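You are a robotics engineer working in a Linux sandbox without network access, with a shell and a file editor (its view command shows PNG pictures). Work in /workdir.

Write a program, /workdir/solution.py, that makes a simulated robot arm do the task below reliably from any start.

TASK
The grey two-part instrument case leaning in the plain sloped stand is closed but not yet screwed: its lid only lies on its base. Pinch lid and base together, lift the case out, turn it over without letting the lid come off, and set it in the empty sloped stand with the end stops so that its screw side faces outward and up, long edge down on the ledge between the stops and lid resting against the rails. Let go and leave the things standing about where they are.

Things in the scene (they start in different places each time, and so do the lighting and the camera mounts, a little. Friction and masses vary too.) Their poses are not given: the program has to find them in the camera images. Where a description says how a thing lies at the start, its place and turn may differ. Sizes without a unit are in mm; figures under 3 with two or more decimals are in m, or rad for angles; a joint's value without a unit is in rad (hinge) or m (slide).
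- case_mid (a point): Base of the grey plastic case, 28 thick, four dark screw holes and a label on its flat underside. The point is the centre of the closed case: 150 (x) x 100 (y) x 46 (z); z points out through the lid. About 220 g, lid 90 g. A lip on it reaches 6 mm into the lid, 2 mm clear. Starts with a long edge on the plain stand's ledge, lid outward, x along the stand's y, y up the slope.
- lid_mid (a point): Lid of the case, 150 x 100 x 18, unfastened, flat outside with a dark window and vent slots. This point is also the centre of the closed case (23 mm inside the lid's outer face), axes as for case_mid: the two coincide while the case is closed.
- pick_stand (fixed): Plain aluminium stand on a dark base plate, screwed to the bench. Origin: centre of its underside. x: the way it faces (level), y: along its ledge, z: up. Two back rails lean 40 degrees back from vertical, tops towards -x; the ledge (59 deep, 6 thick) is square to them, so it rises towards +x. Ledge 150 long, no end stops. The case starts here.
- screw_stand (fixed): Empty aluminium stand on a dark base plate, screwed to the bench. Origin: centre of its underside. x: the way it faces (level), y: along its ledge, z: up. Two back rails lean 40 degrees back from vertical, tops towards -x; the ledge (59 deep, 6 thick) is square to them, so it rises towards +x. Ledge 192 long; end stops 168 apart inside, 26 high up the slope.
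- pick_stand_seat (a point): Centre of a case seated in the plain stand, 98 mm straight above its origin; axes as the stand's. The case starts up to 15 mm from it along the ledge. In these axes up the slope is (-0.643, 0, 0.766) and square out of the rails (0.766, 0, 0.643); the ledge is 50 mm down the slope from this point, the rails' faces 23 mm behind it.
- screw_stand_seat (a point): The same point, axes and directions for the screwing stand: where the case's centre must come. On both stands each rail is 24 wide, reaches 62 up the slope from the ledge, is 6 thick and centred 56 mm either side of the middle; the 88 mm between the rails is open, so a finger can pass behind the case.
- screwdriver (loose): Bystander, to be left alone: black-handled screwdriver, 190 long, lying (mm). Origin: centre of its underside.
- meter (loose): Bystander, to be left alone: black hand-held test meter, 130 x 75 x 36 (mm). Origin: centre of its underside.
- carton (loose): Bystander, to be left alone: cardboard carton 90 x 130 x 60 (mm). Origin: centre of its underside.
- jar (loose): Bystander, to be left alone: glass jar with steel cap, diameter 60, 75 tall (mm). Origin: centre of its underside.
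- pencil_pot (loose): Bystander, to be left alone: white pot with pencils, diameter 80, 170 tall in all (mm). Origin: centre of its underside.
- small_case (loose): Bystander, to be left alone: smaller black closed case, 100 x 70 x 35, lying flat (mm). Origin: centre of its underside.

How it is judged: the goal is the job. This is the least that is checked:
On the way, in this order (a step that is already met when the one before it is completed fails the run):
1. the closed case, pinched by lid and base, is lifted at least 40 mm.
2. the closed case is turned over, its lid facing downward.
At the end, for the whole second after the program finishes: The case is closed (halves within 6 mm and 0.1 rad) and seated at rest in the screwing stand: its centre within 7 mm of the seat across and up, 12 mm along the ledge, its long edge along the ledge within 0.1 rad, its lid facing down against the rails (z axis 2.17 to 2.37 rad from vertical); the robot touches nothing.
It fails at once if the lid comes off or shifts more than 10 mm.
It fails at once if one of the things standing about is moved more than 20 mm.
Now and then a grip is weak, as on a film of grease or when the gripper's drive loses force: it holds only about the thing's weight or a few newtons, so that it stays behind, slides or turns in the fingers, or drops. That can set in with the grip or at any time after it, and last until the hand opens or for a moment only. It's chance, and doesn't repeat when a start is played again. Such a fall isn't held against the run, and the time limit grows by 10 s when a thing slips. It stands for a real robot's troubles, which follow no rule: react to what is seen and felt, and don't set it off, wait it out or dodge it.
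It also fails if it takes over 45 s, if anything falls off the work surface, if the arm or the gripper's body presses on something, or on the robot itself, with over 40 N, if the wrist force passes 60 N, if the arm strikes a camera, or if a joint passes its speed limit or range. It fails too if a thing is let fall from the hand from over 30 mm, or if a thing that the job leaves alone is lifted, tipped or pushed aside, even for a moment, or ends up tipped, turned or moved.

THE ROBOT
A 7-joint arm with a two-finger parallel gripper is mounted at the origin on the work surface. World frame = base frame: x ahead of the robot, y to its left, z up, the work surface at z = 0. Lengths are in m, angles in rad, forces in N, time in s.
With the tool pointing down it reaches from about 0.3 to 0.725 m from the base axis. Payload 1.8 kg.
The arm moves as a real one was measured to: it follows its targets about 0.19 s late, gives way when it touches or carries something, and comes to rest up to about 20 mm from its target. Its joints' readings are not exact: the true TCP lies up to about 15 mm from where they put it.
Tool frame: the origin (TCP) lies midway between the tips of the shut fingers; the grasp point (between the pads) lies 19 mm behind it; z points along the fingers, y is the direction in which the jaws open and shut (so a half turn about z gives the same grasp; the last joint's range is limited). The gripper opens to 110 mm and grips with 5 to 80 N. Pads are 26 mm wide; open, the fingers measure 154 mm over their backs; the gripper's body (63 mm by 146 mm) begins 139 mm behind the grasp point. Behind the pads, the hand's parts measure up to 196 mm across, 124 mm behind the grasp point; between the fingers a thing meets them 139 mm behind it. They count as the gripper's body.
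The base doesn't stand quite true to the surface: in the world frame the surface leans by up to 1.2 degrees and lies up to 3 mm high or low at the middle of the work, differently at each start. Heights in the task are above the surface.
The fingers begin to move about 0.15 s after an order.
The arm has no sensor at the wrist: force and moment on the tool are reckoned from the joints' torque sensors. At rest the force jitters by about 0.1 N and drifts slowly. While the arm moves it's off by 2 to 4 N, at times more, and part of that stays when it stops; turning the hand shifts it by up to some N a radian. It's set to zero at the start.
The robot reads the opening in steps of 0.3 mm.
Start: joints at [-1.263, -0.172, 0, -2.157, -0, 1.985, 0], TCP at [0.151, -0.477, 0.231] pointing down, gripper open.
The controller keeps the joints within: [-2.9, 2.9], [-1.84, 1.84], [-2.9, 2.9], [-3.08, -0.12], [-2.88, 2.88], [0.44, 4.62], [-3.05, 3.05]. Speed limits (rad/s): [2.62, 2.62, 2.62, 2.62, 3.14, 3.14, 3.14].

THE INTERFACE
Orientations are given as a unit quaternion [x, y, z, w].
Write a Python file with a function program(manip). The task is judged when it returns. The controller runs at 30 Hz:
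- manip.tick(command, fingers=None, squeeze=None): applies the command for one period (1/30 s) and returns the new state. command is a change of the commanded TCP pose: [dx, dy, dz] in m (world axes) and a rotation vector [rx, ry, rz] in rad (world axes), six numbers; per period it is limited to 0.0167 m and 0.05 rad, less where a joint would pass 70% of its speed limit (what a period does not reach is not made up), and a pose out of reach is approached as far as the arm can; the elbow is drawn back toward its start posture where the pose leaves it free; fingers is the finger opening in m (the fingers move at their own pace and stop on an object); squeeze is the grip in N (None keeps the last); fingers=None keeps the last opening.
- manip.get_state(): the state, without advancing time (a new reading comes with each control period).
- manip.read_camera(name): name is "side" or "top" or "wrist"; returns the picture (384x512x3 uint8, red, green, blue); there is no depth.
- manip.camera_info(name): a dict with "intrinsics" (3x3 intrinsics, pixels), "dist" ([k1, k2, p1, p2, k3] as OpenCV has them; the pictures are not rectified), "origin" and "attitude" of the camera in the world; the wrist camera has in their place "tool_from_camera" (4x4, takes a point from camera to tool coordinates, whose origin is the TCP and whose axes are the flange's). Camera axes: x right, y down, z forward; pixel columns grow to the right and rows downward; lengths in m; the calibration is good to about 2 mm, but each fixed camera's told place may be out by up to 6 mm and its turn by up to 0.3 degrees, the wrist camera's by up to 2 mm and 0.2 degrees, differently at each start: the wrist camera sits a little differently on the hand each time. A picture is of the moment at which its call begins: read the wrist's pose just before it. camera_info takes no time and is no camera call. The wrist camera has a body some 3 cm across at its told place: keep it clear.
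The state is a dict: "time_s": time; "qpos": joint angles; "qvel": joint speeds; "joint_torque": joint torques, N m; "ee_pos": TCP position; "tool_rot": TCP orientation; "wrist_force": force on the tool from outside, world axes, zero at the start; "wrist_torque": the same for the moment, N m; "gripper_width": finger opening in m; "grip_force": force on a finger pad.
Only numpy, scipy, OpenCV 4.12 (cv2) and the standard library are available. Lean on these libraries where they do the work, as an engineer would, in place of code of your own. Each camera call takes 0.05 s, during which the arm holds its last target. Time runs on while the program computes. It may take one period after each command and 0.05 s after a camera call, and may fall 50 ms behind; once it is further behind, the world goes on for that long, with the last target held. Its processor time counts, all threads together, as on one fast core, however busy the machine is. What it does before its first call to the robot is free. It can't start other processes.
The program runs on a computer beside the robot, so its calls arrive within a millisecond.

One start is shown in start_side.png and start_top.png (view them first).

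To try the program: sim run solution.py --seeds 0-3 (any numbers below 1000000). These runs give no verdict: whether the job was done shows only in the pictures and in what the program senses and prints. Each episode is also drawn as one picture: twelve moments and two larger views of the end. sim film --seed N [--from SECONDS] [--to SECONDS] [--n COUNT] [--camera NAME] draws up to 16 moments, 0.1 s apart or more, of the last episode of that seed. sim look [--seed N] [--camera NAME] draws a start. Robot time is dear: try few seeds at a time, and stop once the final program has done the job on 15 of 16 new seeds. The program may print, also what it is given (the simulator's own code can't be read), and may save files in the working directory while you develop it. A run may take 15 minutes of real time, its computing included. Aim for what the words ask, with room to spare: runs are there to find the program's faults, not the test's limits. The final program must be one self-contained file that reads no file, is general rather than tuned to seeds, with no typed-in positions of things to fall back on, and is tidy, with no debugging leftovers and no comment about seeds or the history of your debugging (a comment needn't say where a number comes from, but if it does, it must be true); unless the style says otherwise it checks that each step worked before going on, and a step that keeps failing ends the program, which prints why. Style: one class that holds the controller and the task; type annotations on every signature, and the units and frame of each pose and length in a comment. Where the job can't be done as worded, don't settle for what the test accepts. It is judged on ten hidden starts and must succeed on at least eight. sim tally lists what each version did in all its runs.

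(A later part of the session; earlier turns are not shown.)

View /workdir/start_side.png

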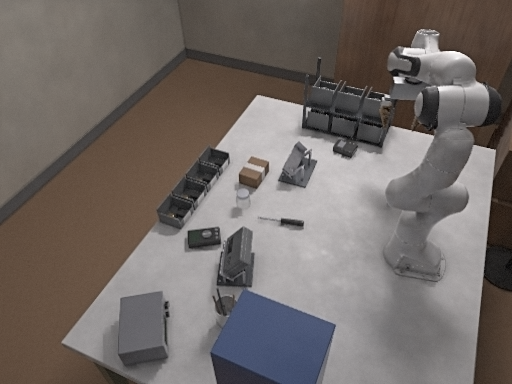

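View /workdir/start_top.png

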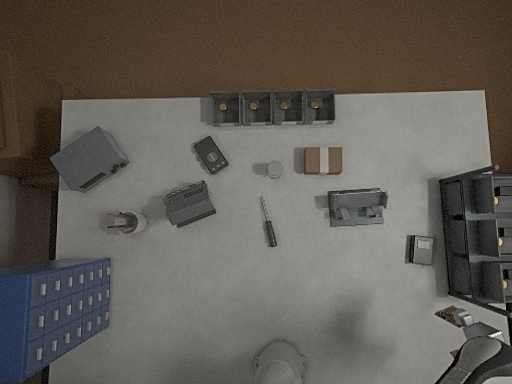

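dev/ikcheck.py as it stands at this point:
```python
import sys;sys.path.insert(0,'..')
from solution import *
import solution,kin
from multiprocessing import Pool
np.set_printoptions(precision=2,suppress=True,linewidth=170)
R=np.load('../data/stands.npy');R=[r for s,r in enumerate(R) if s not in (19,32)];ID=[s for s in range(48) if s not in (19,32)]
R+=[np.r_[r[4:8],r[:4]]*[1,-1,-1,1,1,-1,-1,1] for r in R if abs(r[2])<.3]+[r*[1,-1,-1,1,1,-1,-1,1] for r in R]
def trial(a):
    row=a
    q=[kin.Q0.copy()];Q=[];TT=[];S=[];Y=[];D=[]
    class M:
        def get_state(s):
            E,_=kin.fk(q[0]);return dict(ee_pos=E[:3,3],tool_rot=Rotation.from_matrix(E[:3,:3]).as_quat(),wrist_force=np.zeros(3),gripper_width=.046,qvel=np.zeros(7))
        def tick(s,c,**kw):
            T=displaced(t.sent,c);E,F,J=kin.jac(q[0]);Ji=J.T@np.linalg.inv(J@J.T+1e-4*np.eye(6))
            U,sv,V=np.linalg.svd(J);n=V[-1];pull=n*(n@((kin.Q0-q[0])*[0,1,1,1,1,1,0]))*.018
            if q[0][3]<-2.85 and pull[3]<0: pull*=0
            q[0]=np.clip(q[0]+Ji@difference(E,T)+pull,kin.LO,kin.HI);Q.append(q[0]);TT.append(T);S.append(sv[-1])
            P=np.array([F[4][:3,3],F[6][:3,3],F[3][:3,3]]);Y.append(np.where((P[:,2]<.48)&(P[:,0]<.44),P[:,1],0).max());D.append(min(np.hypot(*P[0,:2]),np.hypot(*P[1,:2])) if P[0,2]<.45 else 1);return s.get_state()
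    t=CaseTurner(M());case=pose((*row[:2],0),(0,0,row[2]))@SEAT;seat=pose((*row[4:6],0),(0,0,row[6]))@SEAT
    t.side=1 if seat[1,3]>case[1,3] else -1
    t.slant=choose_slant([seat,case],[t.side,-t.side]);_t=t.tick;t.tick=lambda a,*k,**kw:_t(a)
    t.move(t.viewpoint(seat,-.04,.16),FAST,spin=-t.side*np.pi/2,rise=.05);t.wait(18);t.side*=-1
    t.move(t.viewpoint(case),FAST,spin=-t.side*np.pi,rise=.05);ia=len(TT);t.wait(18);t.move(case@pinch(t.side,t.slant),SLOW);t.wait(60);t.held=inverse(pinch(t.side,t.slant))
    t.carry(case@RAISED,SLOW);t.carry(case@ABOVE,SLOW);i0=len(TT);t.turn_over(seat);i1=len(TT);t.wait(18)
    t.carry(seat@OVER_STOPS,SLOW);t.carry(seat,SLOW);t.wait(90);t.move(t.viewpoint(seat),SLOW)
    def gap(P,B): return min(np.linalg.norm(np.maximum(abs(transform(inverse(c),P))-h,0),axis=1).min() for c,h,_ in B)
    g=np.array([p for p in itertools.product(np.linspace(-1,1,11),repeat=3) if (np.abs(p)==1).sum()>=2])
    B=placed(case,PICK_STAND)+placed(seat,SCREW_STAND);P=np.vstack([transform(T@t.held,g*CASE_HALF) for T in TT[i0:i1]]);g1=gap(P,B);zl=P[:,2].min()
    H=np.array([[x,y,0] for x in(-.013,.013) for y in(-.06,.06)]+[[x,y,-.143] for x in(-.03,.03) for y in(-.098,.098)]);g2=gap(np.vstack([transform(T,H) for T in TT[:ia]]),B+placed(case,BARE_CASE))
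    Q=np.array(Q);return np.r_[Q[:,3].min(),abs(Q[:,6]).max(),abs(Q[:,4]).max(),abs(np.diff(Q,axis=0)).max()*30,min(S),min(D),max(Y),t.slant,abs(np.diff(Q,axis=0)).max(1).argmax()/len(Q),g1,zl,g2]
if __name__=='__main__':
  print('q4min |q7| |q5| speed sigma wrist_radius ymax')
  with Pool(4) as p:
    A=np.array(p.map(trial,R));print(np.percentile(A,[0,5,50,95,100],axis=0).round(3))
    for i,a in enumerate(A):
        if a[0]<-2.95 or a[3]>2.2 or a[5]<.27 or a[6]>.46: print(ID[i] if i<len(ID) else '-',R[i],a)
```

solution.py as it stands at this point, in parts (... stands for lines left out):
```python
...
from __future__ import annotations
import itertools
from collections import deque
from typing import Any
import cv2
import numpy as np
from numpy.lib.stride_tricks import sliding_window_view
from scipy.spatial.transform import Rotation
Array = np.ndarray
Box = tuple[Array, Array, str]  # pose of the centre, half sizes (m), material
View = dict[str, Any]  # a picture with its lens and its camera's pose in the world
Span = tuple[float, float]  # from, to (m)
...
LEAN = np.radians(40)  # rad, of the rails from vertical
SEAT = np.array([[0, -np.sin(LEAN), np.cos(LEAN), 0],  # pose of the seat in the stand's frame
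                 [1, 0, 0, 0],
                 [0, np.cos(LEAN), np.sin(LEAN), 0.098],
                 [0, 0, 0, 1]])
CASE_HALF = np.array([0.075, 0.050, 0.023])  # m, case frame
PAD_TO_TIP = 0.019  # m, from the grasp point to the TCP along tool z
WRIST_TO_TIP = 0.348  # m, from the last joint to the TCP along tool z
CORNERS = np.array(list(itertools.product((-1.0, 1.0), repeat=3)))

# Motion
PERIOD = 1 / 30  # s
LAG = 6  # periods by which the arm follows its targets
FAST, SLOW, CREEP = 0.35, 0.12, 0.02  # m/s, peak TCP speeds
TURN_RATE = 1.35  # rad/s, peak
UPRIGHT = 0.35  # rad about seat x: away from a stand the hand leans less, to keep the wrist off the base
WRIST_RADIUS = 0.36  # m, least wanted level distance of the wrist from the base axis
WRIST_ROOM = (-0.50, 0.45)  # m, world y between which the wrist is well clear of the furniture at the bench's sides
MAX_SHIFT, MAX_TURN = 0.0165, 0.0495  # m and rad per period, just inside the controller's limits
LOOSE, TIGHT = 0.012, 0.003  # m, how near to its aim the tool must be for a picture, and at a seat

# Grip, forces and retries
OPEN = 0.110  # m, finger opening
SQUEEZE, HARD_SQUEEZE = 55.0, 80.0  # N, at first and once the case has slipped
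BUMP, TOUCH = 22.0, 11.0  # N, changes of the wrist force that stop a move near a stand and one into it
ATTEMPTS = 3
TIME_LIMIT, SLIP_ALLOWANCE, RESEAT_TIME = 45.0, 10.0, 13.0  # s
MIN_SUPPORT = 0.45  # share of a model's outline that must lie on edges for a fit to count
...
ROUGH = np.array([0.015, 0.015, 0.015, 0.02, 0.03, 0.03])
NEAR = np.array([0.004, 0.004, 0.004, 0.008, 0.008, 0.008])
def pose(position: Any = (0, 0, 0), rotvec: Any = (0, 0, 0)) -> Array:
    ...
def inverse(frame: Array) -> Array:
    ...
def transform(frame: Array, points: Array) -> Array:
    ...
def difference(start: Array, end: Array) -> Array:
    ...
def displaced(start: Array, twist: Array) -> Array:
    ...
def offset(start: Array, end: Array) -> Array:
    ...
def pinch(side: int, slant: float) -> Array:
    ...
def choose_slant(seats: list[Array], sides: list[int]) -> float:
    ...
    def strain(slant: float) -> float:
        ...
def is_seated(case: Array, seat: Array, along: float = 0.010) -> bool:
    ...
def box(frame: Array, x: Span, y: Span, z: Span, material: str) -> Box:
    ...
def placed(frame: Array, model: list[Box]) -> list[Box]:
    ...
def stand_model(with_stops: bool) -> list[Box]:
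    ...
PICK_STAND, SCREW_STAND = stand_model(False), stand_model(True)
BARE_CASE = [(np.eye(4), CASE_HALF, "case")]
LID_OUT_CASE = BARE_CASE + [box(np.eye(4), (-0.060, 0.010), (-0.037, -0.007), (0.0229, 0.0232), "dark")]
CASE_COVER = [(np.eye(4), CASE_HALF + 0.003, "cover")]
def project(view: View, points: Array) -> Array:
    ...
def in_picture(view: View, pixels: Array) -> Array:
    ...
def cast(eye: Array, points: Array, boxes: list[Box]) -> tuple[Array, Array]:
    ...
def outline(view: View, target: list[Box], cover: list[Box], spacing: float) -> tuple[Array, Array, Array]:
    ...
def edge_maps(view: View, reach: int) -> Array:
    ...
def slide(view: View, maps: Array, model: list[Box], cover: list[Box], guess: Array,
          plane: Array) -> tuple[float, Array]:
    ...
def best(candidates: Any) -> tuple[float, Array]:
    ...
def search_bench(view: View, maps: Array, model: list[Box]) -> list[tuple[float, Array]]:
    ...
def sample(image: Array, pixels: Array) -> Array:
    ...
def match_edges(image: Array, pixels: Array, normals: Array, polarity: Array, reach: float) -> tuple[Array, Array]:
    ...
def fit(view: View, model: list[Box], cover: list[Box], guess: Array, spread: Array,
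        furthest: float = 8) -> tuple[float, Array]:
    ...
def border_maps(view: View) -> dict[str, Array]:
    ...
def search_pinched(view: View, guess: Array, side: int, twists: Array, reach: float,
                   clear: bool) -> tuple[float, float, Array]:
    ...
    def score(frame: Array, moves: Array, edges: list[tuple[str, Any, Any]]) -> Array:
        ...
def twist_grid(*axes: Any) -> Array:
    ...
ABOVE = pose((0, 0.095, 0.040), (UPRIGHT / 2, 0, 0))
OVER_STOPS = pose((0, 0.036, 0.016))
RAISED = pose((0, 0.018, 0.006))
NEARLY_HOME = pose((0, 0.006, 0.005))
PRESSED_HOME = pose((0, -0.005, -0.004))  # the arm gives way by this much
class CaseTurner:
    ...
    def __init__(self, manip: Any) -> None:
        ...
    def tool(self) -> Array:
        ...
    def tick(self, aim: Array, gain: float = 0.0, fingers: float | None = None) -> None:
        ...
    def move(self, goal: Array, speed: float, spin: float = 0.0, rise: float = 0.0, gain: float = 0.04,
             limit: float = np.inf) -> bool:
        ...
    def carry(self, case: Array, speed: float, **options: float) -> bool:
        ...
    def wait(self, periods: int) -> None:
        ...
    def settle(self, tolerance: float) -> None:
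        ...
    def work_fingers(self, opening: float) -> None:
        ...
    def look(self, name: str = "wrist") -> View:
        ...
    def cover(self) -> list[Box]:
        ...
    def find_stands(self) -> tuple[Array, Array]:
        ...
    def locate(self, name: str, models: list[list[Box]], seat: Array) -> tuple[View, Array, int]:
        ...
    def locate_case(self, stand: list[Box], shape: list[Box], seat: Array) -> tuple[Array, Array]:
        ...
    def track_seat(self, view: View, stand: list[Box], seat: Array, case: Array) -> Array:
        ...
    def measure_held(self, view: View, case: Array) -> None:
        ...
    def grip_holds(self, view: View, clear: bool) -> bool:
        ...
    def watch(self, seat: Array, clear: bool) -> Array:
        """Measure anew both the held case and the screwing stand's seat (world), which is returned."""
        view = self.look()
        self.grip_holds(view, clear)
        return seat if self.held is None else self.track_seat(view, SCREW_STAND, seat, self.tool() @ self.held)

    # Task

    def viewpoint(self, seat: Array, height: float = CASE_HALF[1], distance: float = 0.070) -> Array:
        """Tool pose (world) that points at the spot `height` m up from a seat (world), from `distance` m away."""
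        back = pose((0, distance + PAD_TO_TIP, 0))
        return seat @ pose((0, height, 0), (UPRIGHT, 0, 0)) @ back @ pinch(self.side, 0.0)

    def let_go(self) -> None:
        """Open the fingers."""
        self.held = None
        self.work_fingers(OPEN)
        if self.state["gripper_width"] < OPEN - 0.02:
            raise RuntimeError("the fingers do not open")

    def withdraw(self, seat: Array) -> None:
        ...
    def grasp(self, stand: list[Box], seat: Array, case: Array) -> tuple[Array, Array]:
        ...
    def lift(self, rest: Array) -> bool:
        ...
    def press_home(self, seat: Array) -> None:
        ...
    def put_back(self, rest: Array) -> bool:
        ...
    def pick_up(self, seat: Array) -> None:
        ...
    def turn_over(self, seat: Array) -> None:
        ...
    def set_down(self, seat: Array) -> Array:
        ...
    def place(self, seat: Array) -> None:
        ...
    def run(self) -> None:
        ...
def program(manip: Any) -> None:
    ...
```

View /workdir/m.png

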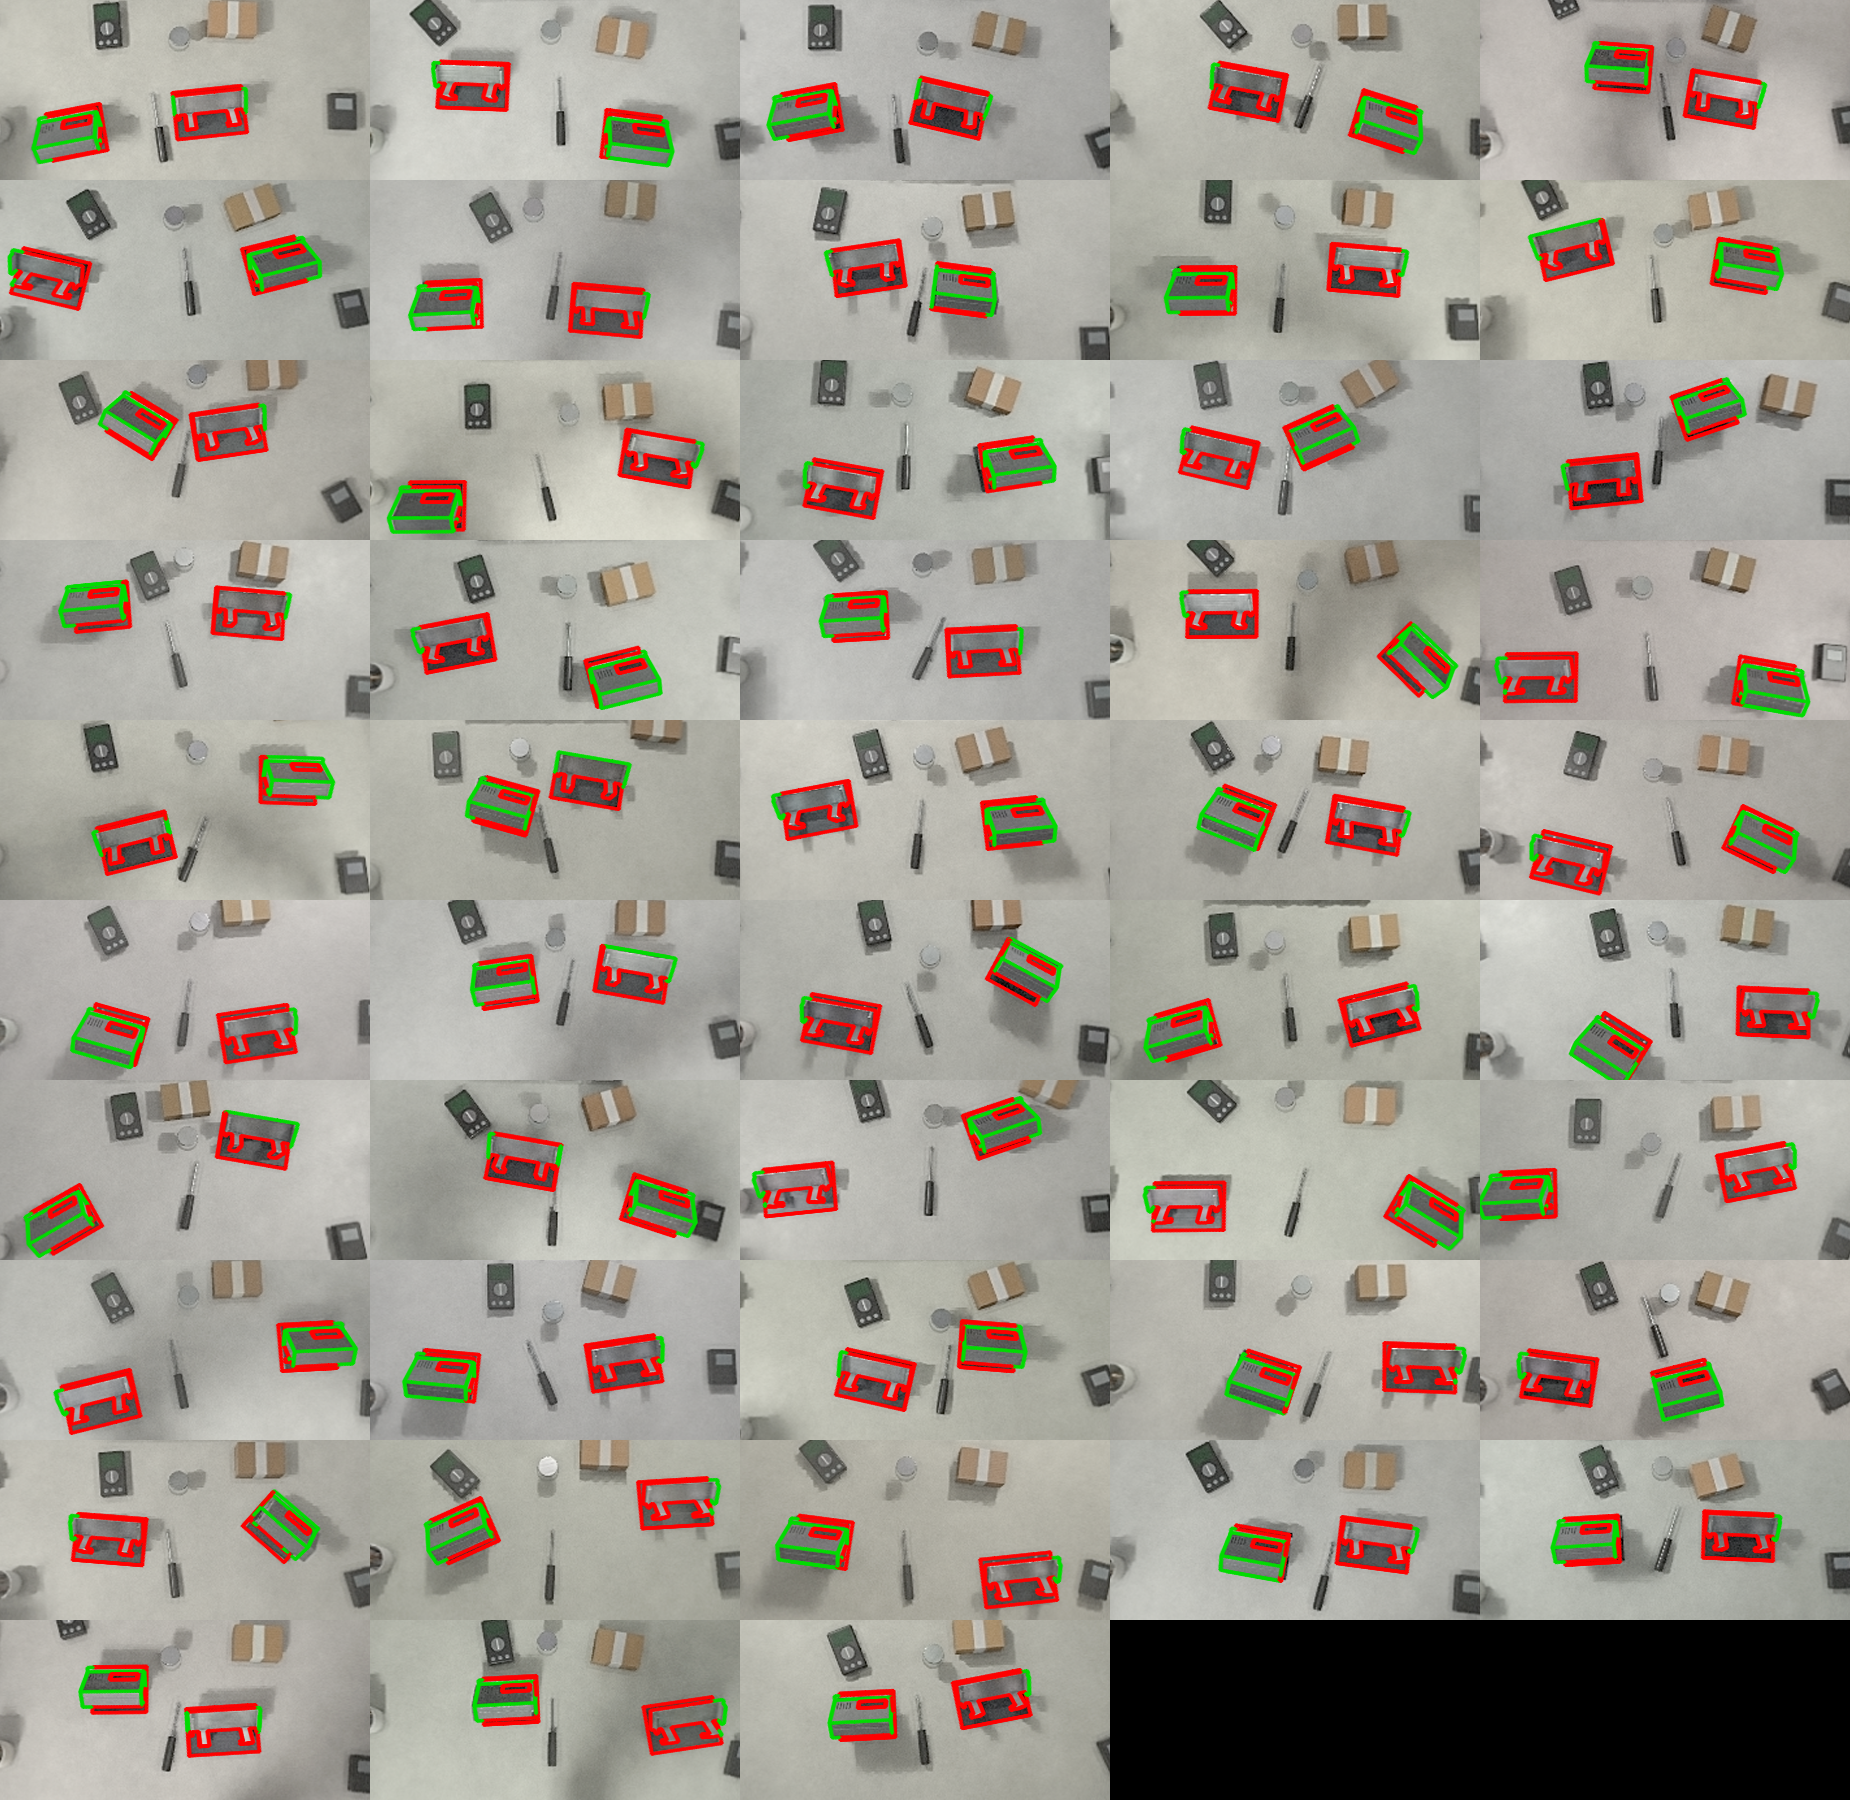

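```bash
cd /workdir; python3 - <<'E'
s=open('solution.py').read()
i=s.index('    def viewpoint');j=s.index('    def let_go')
s=s[:i]+'''    def viewpoint(self, seat: Array, height: float = 0.0, distance: float = 0.125) -> Array:
        """Tool pose (world) that points at the spot `height` m up from a seat (world), from `distance` m away."""
        hand = pinch(self.side, VIEW_SLANT * self.slant) @ pose((0, 0, -distance - PAD_TO_TIP))
        return seat @ pose((0, height, 0), (UPRIGHT, 0, 0)) @ hand

'''+s[j:]
s=s.replace('WRIST_RADIUS =',"VIEW_SLANT = 0.7  # share of the hand's slant that it keeps while it looks at a stand\nWRIST_RADIUS =",1)
open('solution.py','w').write(s)
k=open('dev/ikcheck.py').read()
k=k.replace("def trial(a):","solution.VIEW_SLANT=float(sys.argv[1]);solution.UPRIGHT=float(sys.argv[2])\ndef trial(a):").replace("a[0]<-2.95 or a[3]>2.2 or a[5]<.27 or a[6]>.46","a[0]<-3.01 or a[5]<.228 or a[6]>.475")
open('dev/ikcheck.py','w').write(k)
E
cd dev; for a in "0.7 .35" "1 .35" "0.7 .45"; do echo $a; OMP_NUM_THREADS=1 python3 ikcheck.py $a; done
```

```text
0.7 .35
q4min |q7| |q5| speed sigma wrist_radius ymax
[[-3.08  0.38  0.88  0.75  0.01  0.2   0.    0.15  0.03  0.04  0.13  0.07]
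 [-2.99  0.51  1.01  0.79  0.05  0.23  0.21  0.3   0.32  0.05  0.13  0.07]
 [-2.85  0.88  1.4   0.99  0.08  0.34  0.32  0.3   0.63  0.05  0.13  0.08]
 [-2.6   1.18  1.71  1.72  0.12  0.44  0.45  0.57  0.94  0.05  0.13  0.08]
 [-2.52  1.36  1.91  5.55  0.14  0.49  0.47  0.6   0.95  0.05  0.13  0.09]]
2 [ 0.5   0.3   0.28  0.38  0.51 -0.08 -0.28  0.31] [-2.93  1.13  1.26  0.85  0.09  0.23  0.44  0.6   0.57  0.05  0.13  0.07]
6 [ 0.47  0.26  0.    0.37  0.46 -0.16 -0.14  0.28] [-2.98  0.91  1.15  0.9   0.09  0.2   0.4   0.42  0.94  0.05  0.13  0.08]
25 [ 0.42  0.18 -0.28  0.32  0.42 -0.21  0.14  0.32] [-3.03  0.49  1.1   0.76  0.05  0.32  0.33  0.3   0.56  0.05  0.13  0.08]
33 [ 0.43 -0.33 -0.56  0.33  0.44  0.3   0.    0.38] [-3.07  1.01  1.67  1.36  0.09  0.31  0.41  0.32  0.39  0.05  0.13  0.08]
35 [ 0.57 -0.35  0.    0.5   0.43  0.22  0.28  0.27] [-2.96  1.08  0.99  1.02  0.09  0.21  0.31  0.42  0.59  0.05  0.13  0.08]
41 [ 0.48  0.23  0.42  0.33  0.55 -0.34  0.    0.48] [-2.9   1.2   1.45  1.45  0.04  0.23  0.28  0.38  0.34  0.05  0.13  0.08]
- [ 0.51  0.08  0.28  0.31  0.5  -0.3  -0.28  0.38] [-2.91  1.1   1.67  2.84  0.01  0.23  0.22  0.6   0.67  0.05  0.13  0.07]
- [ 0.46 -0.11 -0.28  0.27  0.63  0.31 -0.    0.52] [-2.92  1.09  1.32  1.3   0.05  0.22  0.46  0.47  0.4   0.05  0.13  0.08]
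- [ 0.42  0.21 -0.14  0.32  0.42 -0.18  0.28  0.32] [-3.04  0.58  1.11  0.78  0.08  0.33  0.34  0.3   0.33  0.05  0.13  0.08]
- [ 0.5  -0.3  -0.28  0.38  0.51  0.08  0.28  0.31] [-2.93  1.14  1.23  0.87  0.09  0.23  0.22  0.6   0.59  0.05  0.13  0.07]
- [ 0.47 -0.26 -0.    0.37  0.46  0.16  0.14  0.28] [-2.98  0.94  1.13  0.89  0.09  0.21  0.27  0.42  0.94  0.05  0.13  0.08]
- [ 0.63  0.31 -0.    0.52  0.46 -0.11 -0.28  0.27] [-3.    1.35  1.02  1.08  0.1   0.22  0.46  0.47  0.57  0.05  0.13  0.08]
- [ 0.48  0.23  0.42  0.33  0.43 -0.28  0.28  0.4 ] [-2.99  1.21  1.16  1.45  0.06  0.21  0.28  0.38  0.33  0.05  0.13  0.08]
- [ 0.42 -0.18  0.28  0.32  0.42  0.21 -0.14  0.32] [-3.03  0.64  1.05  0.86  0.05  0.32  0.34  0.3   0.03  0.05  0.13  0.08]
- [ 0.43  0.33  0.56  0.33  0.44 -0.3  -0.    0.38] [-3.08  1.16  1.66  1.66  0.06  0.3   0.32  0.32  0.34  0.05  0.13  0.08]
- [ 0.57  0.35 -0.    0.5   0.43 -0.22 -0.28  0.27] [-2.97  1.14  1.1   0.98  0.08  0.21  0.46  0.32  0.94  0.05  0.13  0.08]
1 .35
q4min |q7| |q5| speed sigma wrist_radius ymax
[[-3.07  0.38  0.87  0.76  0.01  0.2   0.    0.15  0.03  0.04  0.13  0.06]
 [-2.98  0.43  0.99  0.81  0.05  0.23  0.24  0.3   0.04  0.05  0.13  0.06]
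 [-2.85  0.77  1.4   0.99  0.08  0.34  0.35  0.3   0.38  0.05  0.13  0.08]
 [-2.6   1.1   1.7   1.86  0.12  0.44  0.48  0.57  0.75  0.05  0.13  0.08]
 [-2.52  1.26  1.91  4.64  0.14  0.49  0.53  0.6   0.94  0.05  0.13  0.08]]
2 [ 0.5   0.3   0.28  0.38  0.51 -0.08 -0.28  0.31] [-2.93  1.13  1.25  1.39  0.08  0.23  0.52  0.6   0.24  0.05  0.13  0.06]
6 [ 0.47  0.26  0.    0.37  0.46 -0.16 -0.14  0.28] [-2.98  0.91  1.15  0.92  0.09  0.2   0.45  0.42  0.23  0.05  0.13  0.07]
24 [ 0.48 -0.23 -0.42  0.33  0.43  0.28 -0.28  0.4 ] [-2.97  0.89  1.7   1.78  0.06  0.31  0.48  0.38  0.12  0.05  0.13  0.08]
25 [ 0.42  0.18 -0.28  0.32  0.42 -0.21  0.14  0.32] [-3.03  0.48  1.1   0.77  0.05  0.32  0.35  0.3   0.13  0.05  0.13  0.08]
27 [ 0.59 -0.25 -0.56  0.43  0.45  0.25 -0.14  0.37] [-2.82  0.77  1.73  2.58  0.06  0.26  0.53  0.55  0.11  0.05  0.13  0.06]
33 [ 0.43 -0.33 -0.56  0.33  0.44  0.3   0.    0.38] [-3.07  0.88  1.67  1.22  0.08  0.31  0.44  0.32  0.39  0.05  0.13  0.08]
35 [ 0.57 -0.35  0.    0.5   0.43  0.22  0.28  0.27] [-2.96  1.09  0.98  1.03  0.09  0.21  0.35  0.42  0.59  0.05  0.13  0.07]
40 [ 0.58 -0.25 -0.7   0.43  0.55  0.22 -0.14  0.42] [-2.74  0.94  1.9   1.86  0.06  0.29  0.49  0.6   0.1   0.05  0.13  0.06]
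- [ 0.51  0.08  0.28  0.31  0.5  -0.3  -0.28  0.38] [-2.91  0.9   1.67  2.8   0.01  0.23  0.3   0.6   0.67  0.05  0.13  0.06]
- [ 0.42  0.21 -0.14  0.32  0.42 -0.18  0.28  0.32] [-3.04  0.49  1.11  0.77  0.07  0.33  0.36  0.3   0.13  0.05  0.13  0.08]
- [ 0.43 -0.22 -0.28  0.27  0.57  0.35 -0.    0.5 ] [-2.96  0.84  1.5   1.71  0.06  0.27  0.49  0.32  0.68  0.05  0.13  0.08]
- [ 0.47 -0.26 -0.    0.37  0.46  0.16  0.14  0.28] [-2.98  0.94  1.12  0.87  0.09  0.21  0.32  0.42  0.03  0.05  0.13  0.07]
- [ 0.63  0.31 -0.    0.52  0.46 -0.11 -0.28  0.27] [-3.    1.26  0.99  1.19  0.1   0.22  0.46  0.47  0.21  0.05  0.13  0.07]
- [ 0.42 -0.18  0.28  0.32  0.42  0.21 -0.14  0.32] [-3.03  0.54  1.05  0.87  0.05  0.32  0.36  0.3   0.03  0.05  0.13  0.08]
- [ 0.43  0.33  0.56  0.33  0.44 -0.3  -0.    0.38] [-3.07  1.04  1.67  1.6   0.06  0.31  0.36  0.32  0.34  0.05  0.13  0.08]
- [ 0.57  0.35 -0.    0.5   0.43 -0.22 -0.28  0.27] [-2.97  1.14  1.1   1.06  0.09  0.21  0.49  0.32  0.21  0.05  0.13  0.08]
- [ 0.48 -0.23 -0.42  0.33  0.55  0.34 -0.    0.48] [-2.88  0.99  1.77  1.51  0.08  0.3   0.48  0.32  0.4   0.05  0.13  0.08]
0.7 .45
q4min |q7| |q5| speed sigma wrist_radius ymax
[[-3.07  0.51  0.87  0.77  0.02  0.2   0.    0.15  0.03  0.04  0.13  0.07]
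 [-2.98  0.59  1.    0.83  0.04  0.23  0.21  0.3   0.33  0.05  0.13  0.07]
 [-2.85  0.96  1.42  1.09  0.08  0.34  0.32  0.3   0.64  0.05  0.13  0.08]
 [-2.6   1.2   1.72  1.77  0.12  0.44  0.45  0.57  0.94  0.05  0.13  0.08]
 [-2.52  1.36  1.91  5.55  0.14  0.49  0.47  0.6   0.94  0.05  0.13  0.09]]
2 [ 0.5   0.3   0.28  0.38  0.51 -0.08 -0.28  0.31] [-2.93  1.19  1.24  0.86  0.09  0.23  0.45  0.6   0.57  0.05  0.13  0.07]
6 [ 0.47  0.26  0.    0.37  0.46 -0.16 -0.14  0.28] [-2.98  0.96  1.14  0.93  0.08  0.2   0.4   0.42  0.94  0.05  0.13  0.08]
25 [ 0.42  0.18 -0.28  0.32  0.42 -0.21  0.14  0.32] [-3.03  0.55  1.09  0.83  0.05  0.32  0.33  0.3   0.93  0.05  0.13  0.08]
33 [ 0.43 -0.33 -0.56  0.33  0.44  0.3   0.    0.38] [-3.06  1.08  1.67  1.47  0.09  0.31  0.41  0.32  0.39  0.05  0.13  0.08]
35 [ 0.57 -0.35  0.    0.5   0.43  0.22  0.28  0.27] [-2.96  1.09  0.97  1.03  0.09  0.21  0.31  0.42  0.59  0.05  0.13  0.08]
- [ 0.42  0.21 -0.14  0.32  0.42 -0.18  0.28  0.32] [-3.03  0.63  1.11  0.87  0.07  0.33  0.34  0.3   0.33  0.05  0.13  0.08]
- [ 0.47 -0.26 -0.    0.37  0.46  0.16  0.14  0.28] [-2.98  0.97  1.12  0.92  0.09  0.21  0.27  0.42  0.94  0.05  0.13  0.08]
- [ 0.63  0.31 -0.    0.52  0.46 -0.11 -0.28  0.27] [-3.    1.36  0.99  1.08  0.1   0.22  0.46  0.47  0.57  0.05  0.13  0.08]
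- [ 0.42 -0.18  0.28  0.32  0.42  0.21 -0.14  0.32] [-3.03  0.68  1.05  0.83  0.05  0.32  0.34  0.3   0.94  0.05  0.13  0.08]
- [ 0.43  0.33  0.56  0.33  0.44 -0.3  -0.    0.38] [-3.07  1.17  1.67  1.73  0.08  0.31  0.34  0.32  0.34  0.05  0.13  0.08]
- [ 0.57  0.35 -0.    0.5   0.43 -0.22 -0.28  0.27] [-2.96  1.14  1.08  1.02  0.08  0.21  0.46  0.32  0.94  0.05  0.13  0.08]
```

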